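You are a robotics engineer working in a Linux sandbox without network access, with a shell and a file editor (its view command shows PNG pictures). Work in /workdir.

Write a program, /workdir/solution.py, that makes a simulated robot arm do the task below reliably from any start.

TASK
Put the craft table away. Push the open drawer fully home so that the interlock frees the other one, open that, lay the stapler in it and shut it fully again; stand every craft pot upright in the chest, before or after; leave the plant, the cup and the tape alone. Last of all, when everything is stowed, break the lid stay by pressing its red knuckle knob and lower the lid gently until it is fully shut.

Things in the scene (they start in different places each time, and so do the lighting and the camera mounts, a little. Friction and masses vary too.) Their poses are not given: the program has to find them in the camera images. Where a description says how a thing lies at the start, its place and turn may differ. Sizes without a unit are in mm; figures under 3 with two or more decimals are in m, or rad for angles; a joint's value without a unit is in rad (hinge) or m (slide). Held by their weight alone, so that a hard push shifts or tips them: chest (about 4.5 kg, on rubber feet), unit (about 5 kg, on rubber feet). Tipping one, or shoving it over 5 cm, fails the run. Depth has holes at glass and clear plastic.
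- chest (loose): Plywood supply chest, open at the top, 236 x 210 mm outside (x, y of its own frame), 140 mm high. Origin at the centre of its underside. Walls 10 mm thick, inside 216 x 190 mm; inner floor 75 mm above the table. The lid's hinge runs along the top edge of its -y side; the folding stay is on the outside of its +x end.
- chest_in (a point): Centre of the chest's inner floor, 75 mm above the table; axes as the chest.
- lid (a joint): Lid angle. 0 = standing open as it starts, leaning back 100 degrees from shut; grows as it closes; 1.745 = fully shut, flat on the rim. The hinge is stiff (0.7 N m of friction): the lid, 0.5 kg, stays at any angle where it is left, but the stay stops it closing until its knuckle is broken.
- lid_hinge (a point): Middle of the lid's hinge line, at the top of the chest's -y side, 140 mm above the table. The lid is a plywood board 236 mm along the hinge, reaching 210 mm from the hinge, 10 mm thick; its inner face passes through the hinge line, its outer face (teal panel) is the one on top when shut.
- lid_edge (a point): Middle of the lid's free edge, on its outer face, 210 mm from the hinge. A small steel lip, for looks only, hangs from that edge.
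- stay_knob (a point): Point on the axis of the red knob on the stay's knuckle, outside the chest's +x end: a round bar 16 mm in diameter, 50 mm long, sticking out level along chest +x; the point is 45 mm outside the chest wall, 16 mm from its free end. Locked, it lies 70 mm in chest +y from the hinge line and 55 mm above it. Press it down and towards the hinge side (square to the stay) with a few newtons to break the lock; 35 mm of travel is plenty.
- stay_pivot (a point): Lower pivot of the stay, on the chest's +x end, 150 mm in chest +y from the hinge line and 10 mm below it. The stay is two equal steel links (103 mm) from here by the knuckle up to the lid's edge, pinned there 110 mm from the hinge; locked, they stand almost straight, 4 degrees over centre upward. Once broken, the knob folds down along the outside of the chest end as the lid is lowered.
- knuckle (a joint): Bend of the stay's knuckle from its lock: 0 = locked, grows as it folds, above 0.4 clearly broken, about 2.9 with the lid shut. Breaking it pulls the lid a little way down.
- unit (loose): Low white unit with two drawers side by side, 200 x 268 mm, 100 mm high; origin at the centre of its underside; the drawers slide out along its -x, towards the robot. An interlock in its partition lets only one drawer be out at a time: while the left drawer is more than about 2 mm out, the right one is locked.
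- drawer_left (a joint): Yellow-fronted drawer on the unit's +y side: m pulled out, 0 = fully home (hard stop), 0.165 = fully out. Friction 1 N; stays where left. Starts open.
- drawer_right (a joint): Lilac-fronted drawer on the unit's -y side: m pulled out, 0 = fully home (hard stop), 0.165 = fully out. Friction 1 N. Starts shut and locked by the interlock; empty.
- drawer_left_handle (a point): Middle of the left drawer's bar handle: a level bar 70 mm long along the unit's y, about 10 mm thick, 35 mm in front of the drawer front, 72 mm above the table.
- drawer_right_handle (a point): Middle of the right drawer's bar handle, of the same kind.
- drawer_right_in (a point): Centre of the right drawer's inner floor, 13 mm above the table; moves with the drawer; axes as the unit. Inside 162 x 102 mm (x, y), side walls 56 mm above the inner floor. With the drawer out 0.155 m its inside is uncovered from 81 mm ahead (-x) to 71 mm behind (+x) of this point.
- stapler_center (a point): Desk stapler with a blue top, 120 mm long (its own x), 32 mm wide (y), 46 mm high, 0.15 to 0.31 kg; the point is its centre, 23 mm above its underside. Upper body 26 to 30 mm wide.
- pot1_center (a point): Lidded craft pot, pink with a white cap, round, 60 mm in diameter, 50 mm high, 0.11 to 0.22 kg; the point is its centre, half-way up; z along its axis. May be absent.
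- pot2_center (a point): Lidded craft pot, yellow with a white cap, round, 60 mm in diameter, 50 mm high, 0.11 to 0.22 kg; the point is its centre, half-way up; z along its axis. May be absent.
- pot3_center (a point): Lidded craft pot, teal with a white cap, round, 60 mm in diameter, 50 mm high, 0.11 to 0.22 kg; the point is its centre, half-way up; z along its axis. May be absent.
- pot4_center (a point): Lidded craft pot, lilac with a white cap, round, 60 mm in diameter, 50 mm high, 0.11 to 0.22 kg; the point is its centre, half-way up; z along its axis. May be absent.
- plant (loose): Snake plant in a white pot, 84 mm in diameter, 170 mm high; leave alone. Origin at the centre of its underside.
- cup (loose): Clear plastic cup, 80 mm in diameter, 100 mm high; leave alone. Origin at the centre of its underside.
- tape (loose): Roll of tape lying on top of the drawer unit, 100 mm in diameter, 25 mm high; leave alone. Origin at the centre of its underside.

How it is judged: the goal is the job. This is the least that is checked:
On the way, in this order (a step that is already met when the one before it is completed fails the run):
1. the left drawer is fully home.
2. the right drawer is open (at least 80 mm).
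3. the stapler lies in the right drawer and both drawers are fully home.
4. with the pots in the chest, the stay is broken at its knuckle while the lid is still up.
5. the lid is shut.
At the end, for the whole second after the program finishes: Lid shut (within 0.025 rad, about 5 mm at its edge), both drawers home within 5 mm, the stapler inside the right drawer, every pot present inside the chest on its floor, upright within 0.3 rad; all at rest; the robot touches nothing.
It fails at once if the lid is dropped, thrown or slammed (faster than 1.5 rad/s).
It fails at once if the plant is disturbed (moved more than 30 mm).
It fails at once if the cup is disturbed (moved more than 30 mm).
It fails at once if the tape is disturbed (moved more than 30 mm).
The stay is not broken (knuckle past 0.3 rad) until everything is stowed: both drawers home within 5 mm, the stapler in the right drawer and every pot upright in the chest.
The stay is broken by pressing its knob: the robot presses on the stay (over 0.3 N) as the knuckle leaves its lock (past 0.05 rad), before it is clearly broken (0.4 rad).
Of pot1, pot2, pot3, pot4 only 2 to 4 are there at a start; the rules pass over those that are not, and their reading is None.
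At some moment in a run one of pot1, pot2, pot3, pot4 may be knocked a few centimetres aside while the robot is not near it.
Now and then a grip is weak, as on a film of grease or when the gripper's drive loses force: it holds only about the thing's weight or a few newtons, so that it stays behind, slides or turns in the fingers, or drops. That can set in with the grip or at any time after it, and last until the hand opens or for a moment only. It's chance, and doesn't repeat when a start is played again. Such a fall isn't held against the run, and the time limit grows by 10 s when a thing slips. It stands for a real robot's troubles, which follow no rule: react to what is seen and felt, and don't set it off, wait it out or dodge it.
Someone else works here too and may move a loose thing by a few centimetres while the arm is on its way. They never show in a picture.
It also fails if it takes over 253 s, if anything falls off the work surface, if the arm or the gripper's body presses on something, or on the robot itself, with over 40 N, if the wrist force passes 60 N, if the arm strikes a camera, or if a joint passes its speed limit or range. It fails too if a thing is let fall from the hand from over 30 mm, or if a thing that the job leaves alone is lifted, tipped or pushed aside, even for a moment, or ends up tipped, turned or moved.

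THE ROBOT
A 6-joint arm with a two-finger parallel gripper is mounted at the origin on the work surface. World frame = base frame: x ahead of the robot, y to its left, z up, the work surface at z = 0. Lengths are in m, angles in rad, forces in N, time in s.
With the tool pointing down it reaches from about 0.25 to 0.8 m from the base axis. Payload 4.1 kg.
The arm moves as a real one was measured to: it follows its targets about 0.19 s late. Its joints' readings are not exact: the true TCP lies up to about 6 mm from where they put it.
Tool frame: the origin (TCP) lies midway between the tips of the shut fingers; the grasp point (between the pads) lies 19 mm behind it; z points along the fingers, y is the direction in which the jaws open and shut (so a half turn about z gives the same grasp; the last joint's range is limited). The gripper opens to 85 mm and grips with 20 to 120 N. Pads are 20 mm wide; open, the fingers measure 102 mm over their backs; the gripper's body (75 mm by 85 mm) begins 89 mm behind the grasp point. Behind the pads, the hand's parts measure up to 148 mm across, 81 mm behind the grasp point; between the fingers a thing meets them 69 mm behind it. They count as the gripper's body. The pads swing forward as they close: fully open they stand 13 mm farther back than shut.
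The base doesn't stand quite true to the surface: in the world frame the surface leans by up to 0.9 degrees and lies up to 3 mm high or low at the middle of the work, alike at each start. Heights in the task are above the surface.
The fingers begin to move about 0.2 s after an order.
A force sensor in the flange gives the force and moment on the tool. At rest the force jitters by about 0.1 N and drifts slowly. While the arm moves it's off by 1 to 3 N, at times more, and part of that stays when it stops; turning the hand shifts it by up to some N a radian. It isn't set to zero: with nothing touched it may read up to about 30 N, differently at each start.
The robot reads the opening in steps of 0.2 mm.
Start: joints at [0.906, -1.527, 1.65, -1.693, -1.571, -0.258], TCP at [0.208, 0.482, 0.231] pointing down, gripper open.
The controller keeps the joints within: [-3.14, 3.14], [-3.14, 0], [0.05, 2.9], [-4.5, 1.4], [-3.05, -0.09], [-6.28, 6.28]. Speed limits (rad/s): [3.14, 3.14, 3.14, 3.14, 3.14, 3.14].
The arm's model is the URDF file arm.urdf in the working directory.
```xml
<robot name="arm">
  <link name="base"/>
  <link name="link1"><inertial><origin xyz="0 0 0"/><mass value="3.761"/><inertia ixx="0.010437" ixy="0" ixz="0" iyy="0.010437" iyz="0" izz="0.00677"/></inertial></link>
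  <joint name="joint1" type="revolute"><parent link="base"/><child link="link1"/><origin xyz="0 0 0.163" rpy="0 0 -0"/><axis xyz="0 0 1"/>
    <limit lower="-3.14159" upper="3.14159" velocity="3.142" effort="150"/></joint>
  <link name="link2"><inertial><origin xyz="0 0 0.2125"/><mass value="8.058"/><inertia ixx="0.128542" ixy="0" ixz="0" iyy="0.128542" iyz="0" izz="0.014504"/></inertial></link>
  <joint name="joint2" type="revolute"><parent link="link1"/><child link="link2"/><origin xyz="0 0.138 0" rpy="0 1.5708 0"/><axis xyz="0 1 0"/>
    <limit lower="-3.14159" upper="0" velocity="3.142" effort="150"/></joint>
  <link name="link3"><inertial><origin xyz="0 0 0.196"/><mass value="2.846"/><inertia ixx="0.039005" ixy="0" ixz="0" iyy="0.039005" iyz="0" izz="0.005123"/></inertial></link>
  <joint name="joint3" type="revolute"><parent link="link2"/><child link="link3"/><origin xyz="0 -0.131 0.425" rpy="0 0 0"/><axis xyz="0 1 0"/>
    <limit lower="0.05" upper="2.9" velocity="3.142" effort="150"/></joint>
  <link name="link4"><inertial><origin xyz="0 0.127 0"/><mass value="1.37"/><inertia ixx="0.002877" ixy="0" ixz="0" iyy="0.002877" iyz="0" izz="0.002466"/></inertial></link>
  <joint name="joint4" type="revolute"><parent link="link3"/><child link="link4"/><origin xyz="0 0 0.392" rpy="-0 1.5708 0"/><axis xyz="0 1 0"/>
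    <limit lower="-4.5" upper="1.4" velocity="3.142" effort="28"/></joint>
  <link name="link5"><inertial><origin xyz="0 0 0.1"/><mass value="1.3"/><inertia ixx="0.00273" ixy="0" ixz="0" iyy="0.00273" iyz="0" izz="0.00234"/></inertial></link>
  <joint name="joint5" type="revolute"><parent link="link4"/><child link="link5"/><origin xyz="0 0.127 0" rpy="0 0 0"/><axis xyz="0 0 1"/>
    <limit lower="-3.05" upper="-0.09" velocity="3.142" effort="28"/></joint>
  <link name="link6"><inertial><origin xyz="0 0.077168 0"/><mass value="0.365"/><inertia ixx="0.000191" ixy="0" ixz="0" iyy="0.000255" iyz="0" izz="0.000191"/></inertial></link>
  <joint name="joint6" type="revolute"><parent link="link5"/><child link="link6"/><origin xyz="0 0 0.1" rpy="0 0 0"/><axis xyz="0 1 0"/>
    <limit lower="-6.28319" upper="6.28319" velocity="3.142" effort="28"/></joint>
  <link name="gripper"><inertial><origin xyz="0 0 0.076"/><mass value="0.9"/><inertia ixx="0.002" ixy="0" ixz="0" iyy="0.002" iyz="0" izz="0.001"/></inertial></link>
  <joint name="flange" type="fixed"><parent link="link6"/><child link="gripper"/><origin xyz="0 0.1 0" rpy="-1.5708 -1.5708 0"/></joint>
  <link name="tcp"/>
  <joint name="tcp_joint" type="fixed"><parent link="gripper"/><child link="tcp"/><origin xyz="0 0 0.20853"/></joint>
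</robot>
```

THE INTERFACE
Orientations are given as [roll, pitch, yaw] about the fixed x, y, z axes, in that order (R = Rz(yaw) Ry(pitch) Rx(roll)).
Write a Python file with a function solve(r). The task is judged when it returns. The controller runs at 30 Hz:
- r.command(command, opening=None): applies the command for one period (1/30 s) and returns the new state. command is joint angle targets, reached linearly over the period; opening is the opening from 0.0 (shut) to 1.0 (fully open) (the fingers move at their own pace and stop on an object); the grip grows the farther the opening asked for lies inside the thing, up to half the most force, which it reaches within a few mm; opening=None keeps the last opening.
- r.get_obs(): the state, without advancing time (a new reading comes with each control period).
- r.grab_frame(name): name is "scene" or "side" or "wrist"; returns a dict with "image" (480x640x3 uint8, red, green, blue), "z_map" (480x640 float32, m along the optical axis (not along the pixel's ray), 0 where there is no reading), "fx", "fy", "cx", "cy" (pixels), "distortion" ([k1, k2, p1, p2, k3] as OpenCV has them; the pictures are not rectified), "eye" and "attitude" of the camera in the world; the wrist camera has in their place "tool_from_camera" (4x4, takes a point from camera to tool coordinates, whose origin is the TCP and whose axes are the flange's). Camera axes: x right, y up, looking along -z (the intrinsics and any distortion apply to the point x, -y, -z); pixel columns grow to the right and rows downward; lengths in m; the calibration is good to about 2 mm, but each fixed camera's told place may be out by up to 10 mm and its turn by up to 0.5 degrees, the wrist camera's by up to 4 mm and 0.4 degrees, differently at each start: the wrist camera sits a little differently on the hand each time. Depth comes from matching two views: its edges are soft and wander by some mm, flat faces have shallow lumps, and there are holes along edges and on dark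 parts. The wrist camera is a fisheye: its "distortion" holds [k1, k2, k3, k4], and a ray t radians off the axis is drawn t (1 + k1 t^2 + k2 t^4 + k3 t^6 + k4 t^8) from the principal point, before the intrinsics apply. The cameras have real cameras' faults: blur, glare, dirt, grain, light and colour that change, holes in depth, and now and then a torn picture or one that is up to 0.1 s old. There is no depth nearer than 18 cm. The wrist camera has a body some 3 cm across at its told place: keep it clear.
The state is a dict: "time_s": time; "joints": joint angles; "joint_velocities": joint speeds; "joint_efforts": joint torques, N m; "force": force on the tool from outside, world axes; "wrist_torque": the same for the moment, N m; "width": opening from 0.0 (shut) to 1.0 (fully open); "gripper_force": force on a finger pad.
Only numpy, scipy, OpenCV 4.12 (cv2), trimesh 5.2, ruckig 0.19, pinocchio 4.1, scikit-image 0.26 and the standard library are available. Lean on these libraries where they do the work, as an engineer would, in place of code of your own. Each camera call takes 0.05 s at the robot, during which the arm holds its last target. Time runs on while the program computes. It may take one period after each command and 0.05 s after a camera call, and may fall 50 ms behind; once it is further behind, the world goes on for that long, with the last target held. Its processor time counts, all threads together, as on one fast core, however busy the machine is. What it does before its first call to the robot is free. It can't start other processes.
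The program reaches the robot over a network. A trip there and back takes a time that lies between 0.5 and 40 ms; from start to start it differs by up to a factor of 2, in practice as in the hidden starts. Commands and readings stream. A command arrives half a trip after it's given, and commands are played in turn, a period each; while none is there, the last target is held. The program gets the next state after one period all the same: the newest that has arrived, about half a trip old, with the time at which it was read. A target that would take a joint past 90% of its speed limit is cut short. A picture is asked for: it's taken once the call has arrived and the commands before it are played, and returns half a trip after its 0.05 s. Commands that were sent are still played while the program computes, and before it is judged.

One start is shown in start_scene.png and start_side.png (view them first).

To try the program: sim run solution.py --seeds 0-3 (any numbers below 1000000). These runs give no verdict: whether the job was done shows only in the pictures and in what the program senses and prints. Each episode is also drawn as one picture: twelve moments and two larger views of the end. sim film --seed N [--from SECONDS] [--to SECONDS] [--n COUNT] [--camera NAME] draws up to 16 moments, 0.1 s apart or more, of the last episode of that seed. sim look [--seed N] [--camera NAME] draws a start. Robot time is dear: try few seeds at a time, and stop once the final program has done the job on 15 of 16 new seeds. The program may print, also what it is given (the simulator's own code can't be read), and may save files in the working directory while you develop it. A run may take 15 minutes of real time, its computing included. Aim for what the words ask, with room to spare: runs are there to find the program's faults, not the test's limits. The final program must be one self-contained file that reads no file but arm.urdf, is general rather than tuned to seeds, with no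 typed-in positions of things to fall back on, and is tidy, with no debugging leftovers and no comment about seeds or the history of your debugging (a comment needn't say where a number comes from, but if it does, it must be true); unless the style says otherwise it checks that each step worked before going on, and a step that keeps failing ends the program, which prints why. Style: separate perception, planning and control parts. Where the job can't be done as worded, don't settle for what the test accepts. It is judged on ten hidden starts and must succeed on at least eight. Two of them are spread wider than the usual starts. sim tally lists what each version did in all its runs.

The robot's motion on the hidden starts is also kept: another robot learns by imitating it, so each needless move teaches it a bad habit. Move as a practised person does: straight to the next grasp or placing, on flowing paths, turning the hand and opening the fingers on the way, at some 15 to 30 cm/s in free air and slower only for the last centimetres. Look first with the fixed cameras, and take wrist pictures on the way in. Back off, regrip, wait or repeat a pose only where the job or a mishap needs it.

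View /workdir/start_scene.png

View /workdir/start_side.png

```bash
cd /workdir; ls -la; cat arm.urdf | head -5; sim --help; sim run --help; sim look --help; sim film --help; nproc; python -V
```

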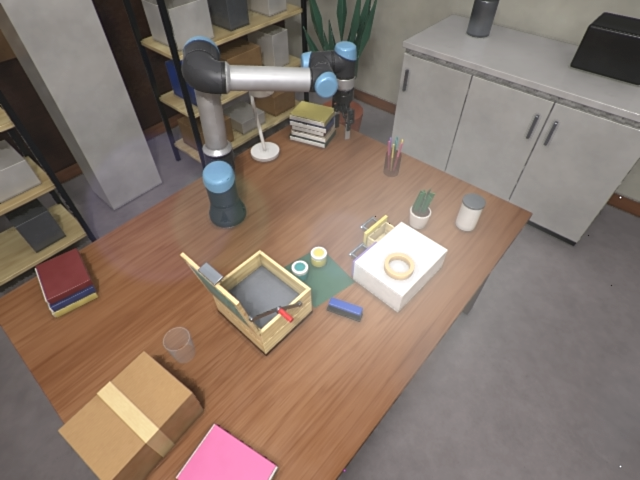

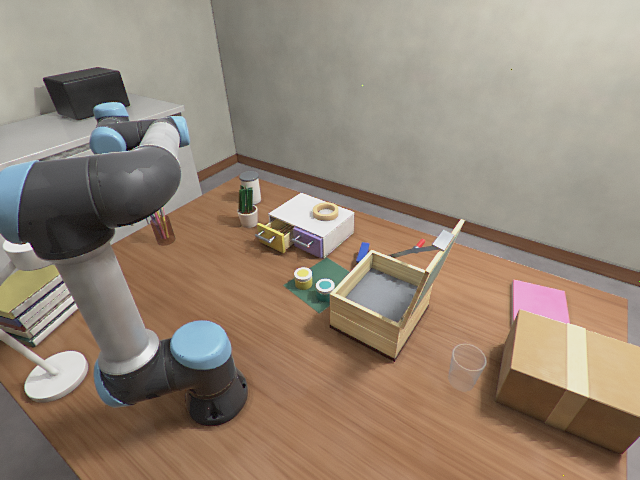

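```text
total 816
drwxr-xr-x  3 agent agent   4096 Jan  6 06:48 .
drwxr-xr-x 23 root  root    4096 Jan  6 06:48 ..
-rw-r--r--  1 agent agent   2854 Jan  1  1970 arm.urdf
drwxr-xr-x  2 agent agent   4096 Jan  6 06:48 pics
-rw-r--r--  1 agent agent 370133 Jan  1  1970 start_scene.png
-rw-r--r--  1 agent agent 443689 Jan  1  1970 start_side.png
<robot name="arm">
  <link name="base"/>
  <link name="link1"><inertial><origin xyz="0 0 0"/><mass value="3.761"/><inertia ixx="0.010437" ixy="0" ixz="0" iyy="0.010437" iyz="0" izz="0.00677"/></inertial></link>
  <joint name="joint1" type="revolute"><parent link="base"/><child link="link1"/><origin xyz="0 0 0.163" rpy="0 0 -0"/><axis xyz="0 0 1"/>
    <limit lower="-3.14159" upper="3.14159" velocity="3.142" effort="150"/></joint>
usage: sim [-h] {run,look,film,tally} ...

positional arguments:
  {run,look,film,tally}

options:
  -h, --help            show this help message and exit
usage: sim run [-h] [--seeds SEEDS] [--film] program

positional arguments:
  program

options:
  -h, --help     show this help message and exit
  --seeds SEEDS
  --film
usage: sim look [-h] [--seed SEED] [--camera CAMERA]

options:
  -h, --help       show this help message and exit
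  --seed SEED
  --camera CAMERA
usage: sim film [-h] [--seed SEED] [--from START] [--to STOP] [--n N]
                [--camera CAMERA]

options:
  -h, --help       show this help message and exit
  --seed SEED
  --from START
  --to STOP
  --n N
  --camera CAMERA
4
Python 3.13.15
```

```bash
cd /workdir; mkdir -p data dev; cat > dev/cap.py <<'E'
import pickle, numpy as np, os, time
def solve(r):
    o=r.get_obs()
    d={'obs':o}
    for n in ['scene','side','wrist']:
        d[n]=[r.grab_frame(n) for _ in range(2)]
    k=len([f for f in os.listdir('/workdir/data') if f.startswith('cap')])
    pickle.dump(d,open('/workdir/data/cap%d_%d.pkl'%(k,int(time.time()*1000)%100000),'wb'))
    print(o)
    for n in ['scene','side','wrist']:
        print(n,{k:v for k,v in d[n][0].items() if k not in('image','z_map')})
E
time sim run dev/cap.py --seeds 0-1; ls -la data pics; sim tally
```

```text
seed 0: ran (1.62 s)
  peaks (forces smoothed over 0.04 s; joint_speed as a share of its limit): {'wrist_N': 0.02, 'joint_speed': 0.0}
  printed:
    {'time_s': 0.0, 'joints': array([ 0.905892, -1.527096,  1.649604, -1.6932  , -1.5708  , -0.258108]), 'joint_velocities': array([ 8.50388553e-04, -4.51633653e-04, -2.08750112e-03, -5.76461603e-04,
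           -2.06577068e-03, -8.42260352e-05]), 'joint_efforts': array([-1.05982543e-01, -2.54062694e+01, -2.28933482e+01, -2.48904118e+00,
           -2.48201507e-02,  2.25614395e-03]), 'force': array([  4.80582365,   8.70653022, -14.54961175]), 'wrist_torque': array([ 0.21359229, -0.27506658, -0.09282046]), 'gripper_force': 0.0, 'width': 1.0007259953161591}
    scene {'fx': 392.58, 'fy': 392.03, 'cx': 317.79, 'cy': 239.69, 'distortion': array([-0.05533,  0.06123, -0.00026,  0.00124, -0.02078]), 'eye': array([ 1.03590468, -0.63479075,  1.16740919]), 'attitude': array([ 0.71760336, -0.00721614,  0.69766958])}
    side {'fx': 366.35, 'fy': 366.46, 'cx': 321.98, 'cy': 233.03, 'distortion': array([-0.0326 ,  0.03686, -0.00016, -0.00024, -0.01284]), 'eye': array([-0.25457081, -0.54425326,  0.85324225]), 'attitude': array([ 0.96776557,  0.00642529, -0.96744944])}
    wrist {'fx': 265.145, 'fy': 265.475, 'cx': 315.96, 'cy': 238.75, 'distortion': array([-1.84e-02, -1.22e-03, -1.33e-03,  4.00e-05]), 'tool_from_camera': array([[-3.26379717e-04,  9.65178138e-01,  2.61593303e-01,
             7.88312862e-02],
           [ 9.99999809e-01,  4.52479398e-04, -4.21813431e-04,
             1.31751617e-02],
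           [-5.25490682e-04,  2.61593115e-01, -9.65178101e-01,
            -1.87609525e-01],
           [ 0.00000000e+00,  0.00000000e+00,  0.00000000e+00,
             1.00000000e+00]])}
seed 1: ran (1.62 s)
  peaks (forces smoothed over 0.04 s; joint_speed as a share of its limit): {'wrist_N': 0.02, 'joint_speed': 0.0}
  printed:
    {'time_s': 0.0, 'joints': array([ 0.905904, -1.527096,  1.649604, -1.6932  , -1.5708  , -0.258096]), 'joint_velocities': array([-2.74826086e-04,  3.41564192e-04, -1.84751224e-03,  3.30242372e-05,
            1.06535043e-03,  1.33553644e-03]), 'joint_efforts': array([-1.04797935e-01, -2.54134327e+01, -2.28906445e+01, -2.48822993e+00,
           -1.87836507e-02,  5.15811021e-03]), 'force': array([ 1.15004816, -8.67825948, -3.76201486]), 'wrist_torque': array([-0.08203812,  0.04217138, -0.10367307]), 'gripper_force': 0.0, 'width': 1.0007259953161591}
    scene {'fx': 392.58, 'fy': 392.03, 'cx': 317.79, 'cy': 239.69, 'distortion': array([-0.05533,  0.06123, -0.00026,  0.00124, -0.02078]), 'eye': array([ 1.04073059, -0.65680508,  1.12648355]), 'attitude': array([ 0.74656127, -0.01245372,  0.68480725])}
    side {'fx': 366.35, 'fy': 366.46, 'cx': 321.98, 'cy': 233.03, 'distortion': array([-0.0326 ,  0.03686, -0.00016, -0.00024, -0.01284]), 'eye': array([-0.25520897, -0.53019323,  0.86938771]), 'attitude': array([ 0.95505654,  0.03235603, -0.98972634])}
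    wrist {'fx': 265.145, 'fy': 265.475, 'cx': 315.96, 'cy': 238.75, 'distortion': array([-1.84e-02, -1.22e-03, -1.33e-03,  4.00e-05]), 'tool_from_camera': array([[-3.26379717e-04,  9.65178138e-01,  2.61593303e-01,
             7.88316675e-02],
           [ 9.99999809e-01,  4.52479398e-04, -4.21813431e-04,
             1.31715001e-02],
           [-5.25490682e-04,  2.61593115e-01, -9.65178101e-01,
            -1.87609931e-01],
           [ 0.00000000e+00,  0.00000000e+00,  0.00000000e+00,
             1.00000000e+00]])}
2 run
data:
total 25216
drwxr-xr-x 2 agent agent     4096 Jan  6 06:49 .
drwxr-xr-x 5 agent agent     4096 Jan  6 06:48 ..
-rw-r--r-- 1 agent agent 12905235 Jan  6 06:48 cap0_39228.pkl
-rw-r--r-- 1 agent agent 12905235 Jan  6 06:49 cap1_40128.pkl

pics:
total 8
drwxr-xr-x 2 agent agent 4096 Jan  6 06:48 .
drwxr-xr-x 5 agent agent 4096 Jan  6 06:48 ..
version 1, dev/cap.py: 2 runs, on seeds 0-1; peak wrist force 0 N, highest fall 0 mm, largest shift of a thing to be left alone 0 mm
The program as it stands hasn't run.

real	0m10.581s
user	0m0.050s
sys	0m0.008s
```

```bash
cd /workdir; sim look --seed 2; sim look --seed 3 --camera side; sim look --seed 3 --camera wrist; ls pics; sed -i '/print/d;/^    for n in \[.scene.,.side.,.wrist.\]:$/{x;s/^/x/;/xx/{x;d};x}' dev/cap.py; cat dev/cap.py
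```

```text
picture: /workdir/pics/look_1.png
picture: /workdir/pics/look_2.png
picture: /workdir/pics/look_3.png
look_1.png
look_2.png
look_3.png
import pickle, numpy as np, os, time
def solve(r):
    o=r.get_obs()
    d={'obs':o}
    for n in ['scene','side','wrist']:
        d[n]=[r.grab_frame(n) for _ in range(2)]
    k=len([f for f in os.listdir('/workdir/data') if f.startswith('cap')])
    pickle.dump(d,open('/workdir/data/cap%d_%d.pkl'%(k,int(time.time()*1000)%100000),'wb'))
```

```bash
cd /workdir; sim run dev/cap.py --seeds 2-23 | grep -c ran; ls -tr data; cat > dev/sheet.py <<'E'
import pickle,glob,os,cv2,numpy as np
fs=sorted(glob.glob('data/cap*'),key=os.path.getmtime)
for i,f in enumerate(fs): os.rename(f,'data/s%02d.pkl'%i)
D=[pickle.load(open(f,'rb')) for f in sorted(glob.glob('data/s??.pkl'))]
for cam,(y0,y1,x0,x1) in {'scene':(140,420,130,510),'side':(140,420,170,550)}.items():
  for p in range(2):
    ims=[d[cam][0]['image'][y0:y1,x0:x1,::-1] for d in D[p*12:p*12+12]]
    cv2.imwrite('pics/sh_%s%d.png'%(cam,p),np.vstack([np.hstack(ims[i:i+4]) for i in range(0,12,4)]))
E
python dev/sheet.py
```

View /workdir/pics/sh_scene0.png

View /workdir/pics/sh_side1.png

View /workdir/pics/look_3.png

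```text
22
cap0_39228.pkl
cap1_40128.pkl
cap2_81346.pkl
cap3_81564.pkl
cap4_83441.pkl
cap5_84551.pkl
cap6_96050.pkl
cap7_96329.pkl
cap8_98444.pkl
cap9_174.pkl
cap10_11774.pkl
cap11_11976.pkl
cap12_14490.pkl
cap13_15446.pkl
cap14_25888.pkl
cap15_26214.pkl
cap16_29869.pkl
cap17_31334.pkl
cap18_41364.pkl
cap19_41450.pkl
cap20_43937.pkl
cap21_46236.pkl
cap22_54059.pkl
cap23_54264.pkl
```

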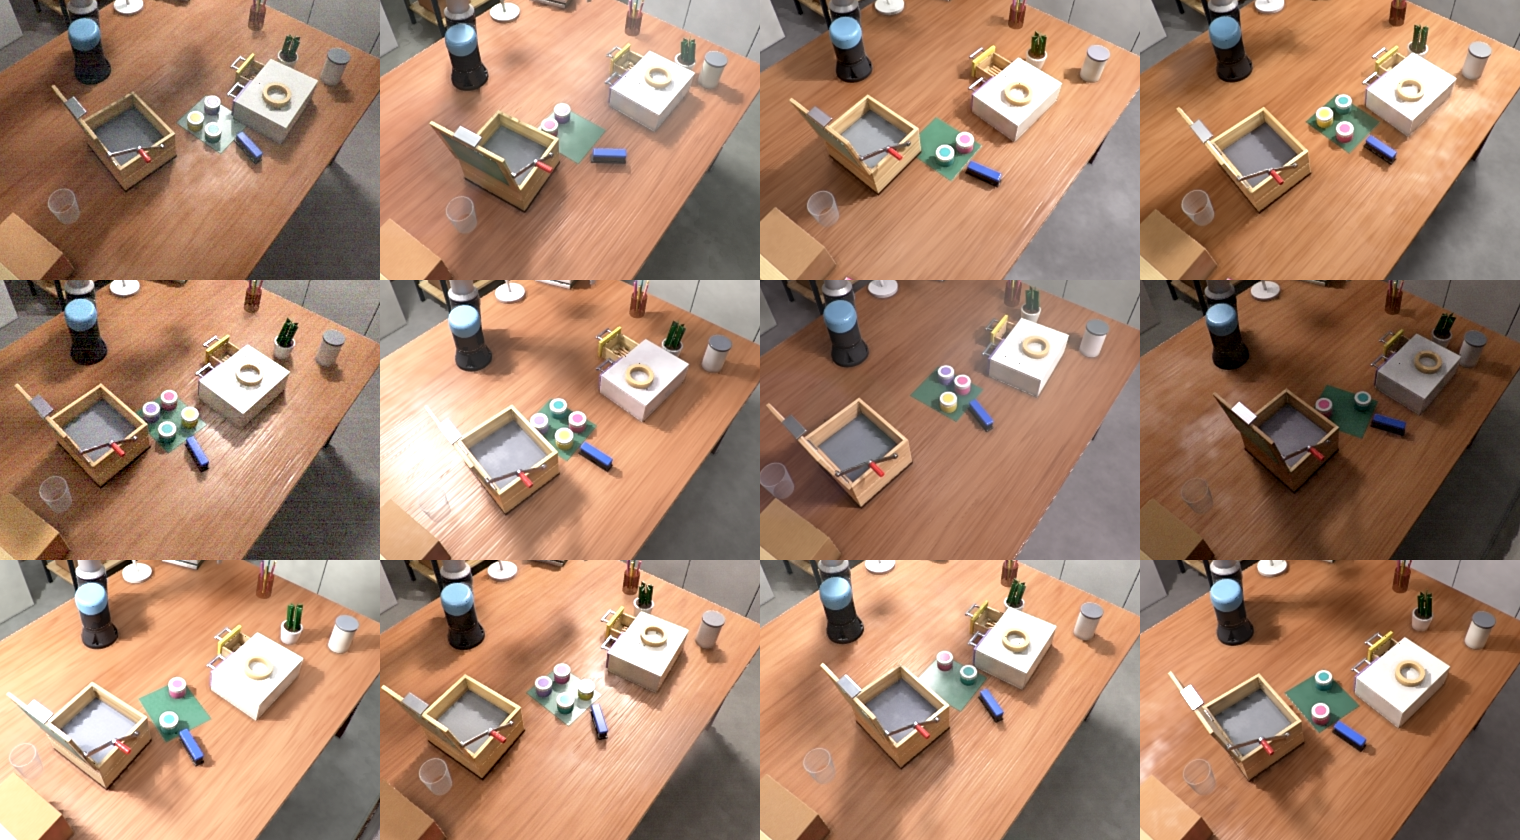

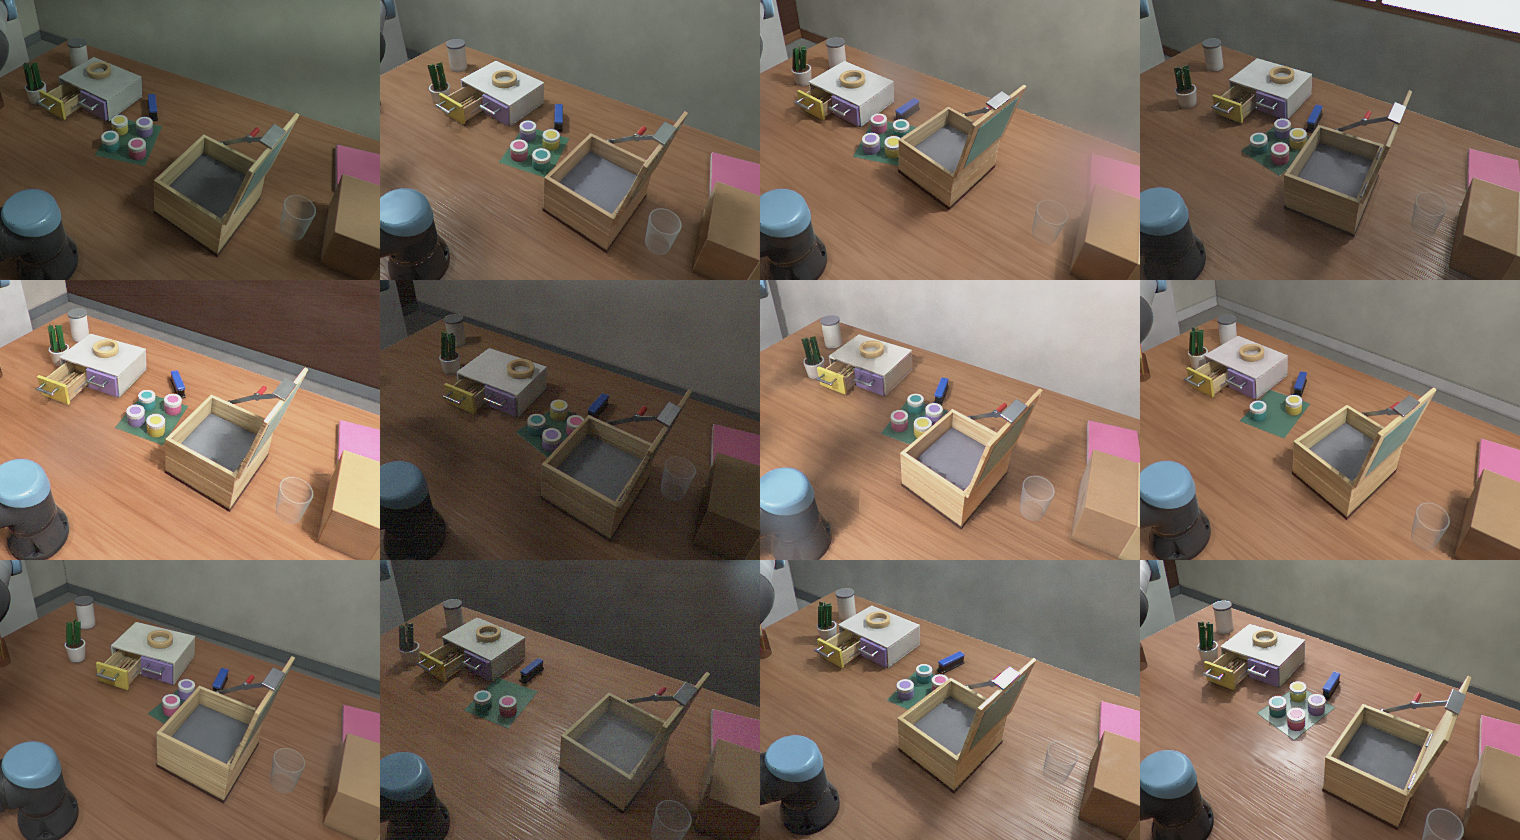

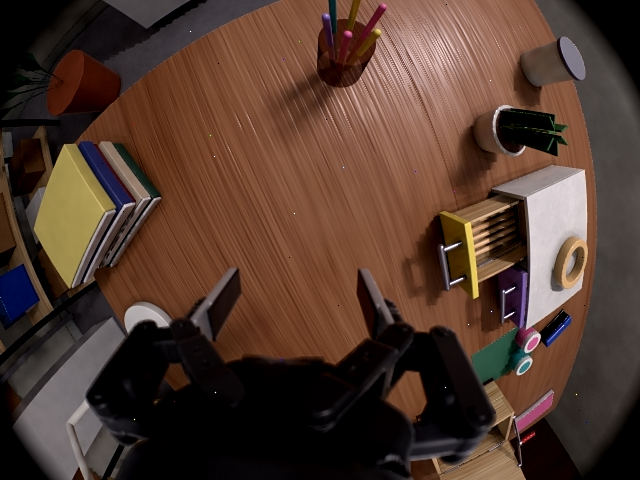

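```bash
cd /workdir; cat > dev/common.py <<'E'
import pickle,glob,cv2,numpy as np,pinocchio as pin
from scipy.spatial.transform import Rotation as Rot
M=pin.buildModelFromUrdf('/workdir/arm.urdf');DT=M.createData();FID=M.getFrameId('tcp')
def fk(q):
    pin.framesForwardKinematics(M,DT,np.array(q));return DT.oMf[FID].homogeneous.copy()
def cloud(f,q=None):
    K=np.array([[f['fx'],0,f['cx']],[0,f['fy'],f['cy']],[0,0,1]])
    uv=np.stack(np.meshgrid(np.arange(640.),np.arange(480.)),-1).reshape(-1,1,2)
    if 'eye' in f:
        n=cv2.undistortPoints(uv,K,f['distortion']);T=np.eye(4);T[:3,:3]=Rot.from_euler('xyz',f['attitude']).as_matrix();T[:3,3]=f['eye']
    else:
        n=cv2.fisheye.undistortPoints(uv,K,f['distortion']);T=fk(q)@f['tool_from_camera']
    n=n.reshape(480,640,2);z=f['z_map']
    P=np.stack([n[...,0]*z,-n[...,1]*z,-z],-1)@T[:3,:3].T+T[:3,3]
    return P,z>0
def top(P,ok,img,res=0.002,x=(0.1,0.9),y=(-0.6,0.6),zmax=0.4):
    p=P[ok];c=img[ok];m=(p[:,0]>x[0])&(p[:,0]<x[1])&(p[:,1]>y[0])&(p[:,1]<y[1])&(p[:,2]<zmax)
    p=p[m];c=c[m];o=np.argsort(p[:,2]);p=p[o];c=c[o]
    H=int((x[1]-x[0])/res)+1;W=int((y[1]-y[0])/res)+1
    i=((x[1]-p[:,0])/res).astype(int);j=((y[1]-p[:,1])/res).astype(int)
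    h=np.zeros((H,W,3),np.uint8);cc=h.copy()
    h[i,j]=cv2.applyColorMap(np.clip((p[:,2]+.01)/0.17*255,0,255).astype(np.uint8)[:,None],cv2.COLORMAP_TURBO)[:,0];cc[i,j]=c[:,::-1]
    return h,cc
E
cat > dev/v1.py <<'E'
from common import *
d=pickle.load(open('data/s04.pkl','rb'))
rows=[]
for n in ['scene','side','wrist']:
    P,ok=cloud(d[n][0],d['obs']['joints']);rows.append(np.hstack(top(P,ok,d[n][0]['image'])))
cv2.imwrite('pics/t.png',np.vstack(rows))
print(fk(d['obs']['joints']))
for s in range(0,24,2):
  d=pickle.load(open('data/s%02d.pkl'%s,'rb'))
  for n in ['scene','side','wrist']:
    P,ok=cloud(d[n][0],d['obs']['joints']);p=P[ok];p=p[(p[:,0]>.15)&(p[:,0]<.8)&(abs(p[:,1])<.55)&(abs(p[:,2])<.03)]
    for t in(.02,.01,.006,.006):
        A=np.c_[p[:,0]-.5,p[:,1],np.ones(len(p))];c=np.linalg.lstsq(A,p[:,2],rcond=None)[0];e=p[:,2]-A@c;p=p[abs(e)<t]
    print(s,n,(c*1000).round(1),(e.std()*1000).round(1),end=' | ')
  print()
E
python dev/v1.py
```

View /workdir/pics/t.png

```text
[[ 3.95654734e-01  9.18399329e-01 -6.26352886e-05  2.07719411e-01]
 [ 9.18399325e-01 -3.95654738e-01 -9.16045330e-05  4.82142886e-01]
 [-1.08911490e-04 -2.12804396e-05 -9.99999994e-01  2.31148484e-01]
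 [ 0.00000000e+00  0.00000000e+00  0.00000000e+00  1.00000000e+00]]
0 scene [-8.  18.7 12.7] 2.9 | 0 side [-8.2 16.   0.5] 2.6 | 0 wrist [-4.1 24.   0.5] 1.1 | 
2 scene [-0.9  9.8 -0.6] 2.9 | 2 side [ 1.3  4.3 -0.1] 2.6 | 2 wrist [-1.5 22.6  3.2] 1.1 | 
4 scene [-6.7  9.1  0.7] 2.9 | 4 side [ 0.8 16.2  7.9] 2.6 | 4 wrist [ 2.1 22.7 -3.4] 1.1 | 
6 scene [-8.3 12.3 10.4] 2.9 | 6 side [-1.7 12.7  4.7] 2.7 | 6 wrist [ 1.2 19.   5.2] 1.1 | 
8 scene [2.6 6.9 1.3] 2.9 | 8 side [-4.2  8.2  4. ] 2.7 | 8 wrist [ 4.4 20.4  3.2] 1.1 | 
10 scene [-0.3 17.8  0.6] 2.9 | 10 side [-4.  17.9  2. ] 2.7 | 10 wrist [-1.4 24.2 -1.8] 1.1 | 
12 scene [ 3.2  9.  -7.7] 3.0 | 12 side [-1.2 10.7  4.4] 2.7 | 12 wrist [-1.9 23.4 -1.4] 1.1 | 
14 scene [ 0.2 17.7  4.2] 2.9 | 14 side [-4.1 11.8  2.8] 2.7 | 14 wrist [-3.4 18.2  7.5] 1.1 | 
16 scene [-2.7 17.1 -8.7] 2.9 | 16 side [ 4.4 11.3  6.5] 2.6 | 16 wrist [ 3.1 20.1  4.3] 1.2 | 
18 scene [ 1.6 18.4 -4.6] 2.9 | 18 side [-1.1 18.2  3.5] 2.7 | 18 wrist [ 1.6 22.6  2.2] 1.1 | 
20 scene [ 3.  11.1  1.1] 3.0 | 20 side [ 0.5  8.4 -2.4] 2.7 | 20 wrist [-2.7 19.8  6.1] 1.0 | 
22 scene [-0.2 14.5  8.2] 2.9 | 22 side [-5.9 12.7 -0.8] 2.7 | 22 wrist [ 2.7 19.   5.3] 1.1 |
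```

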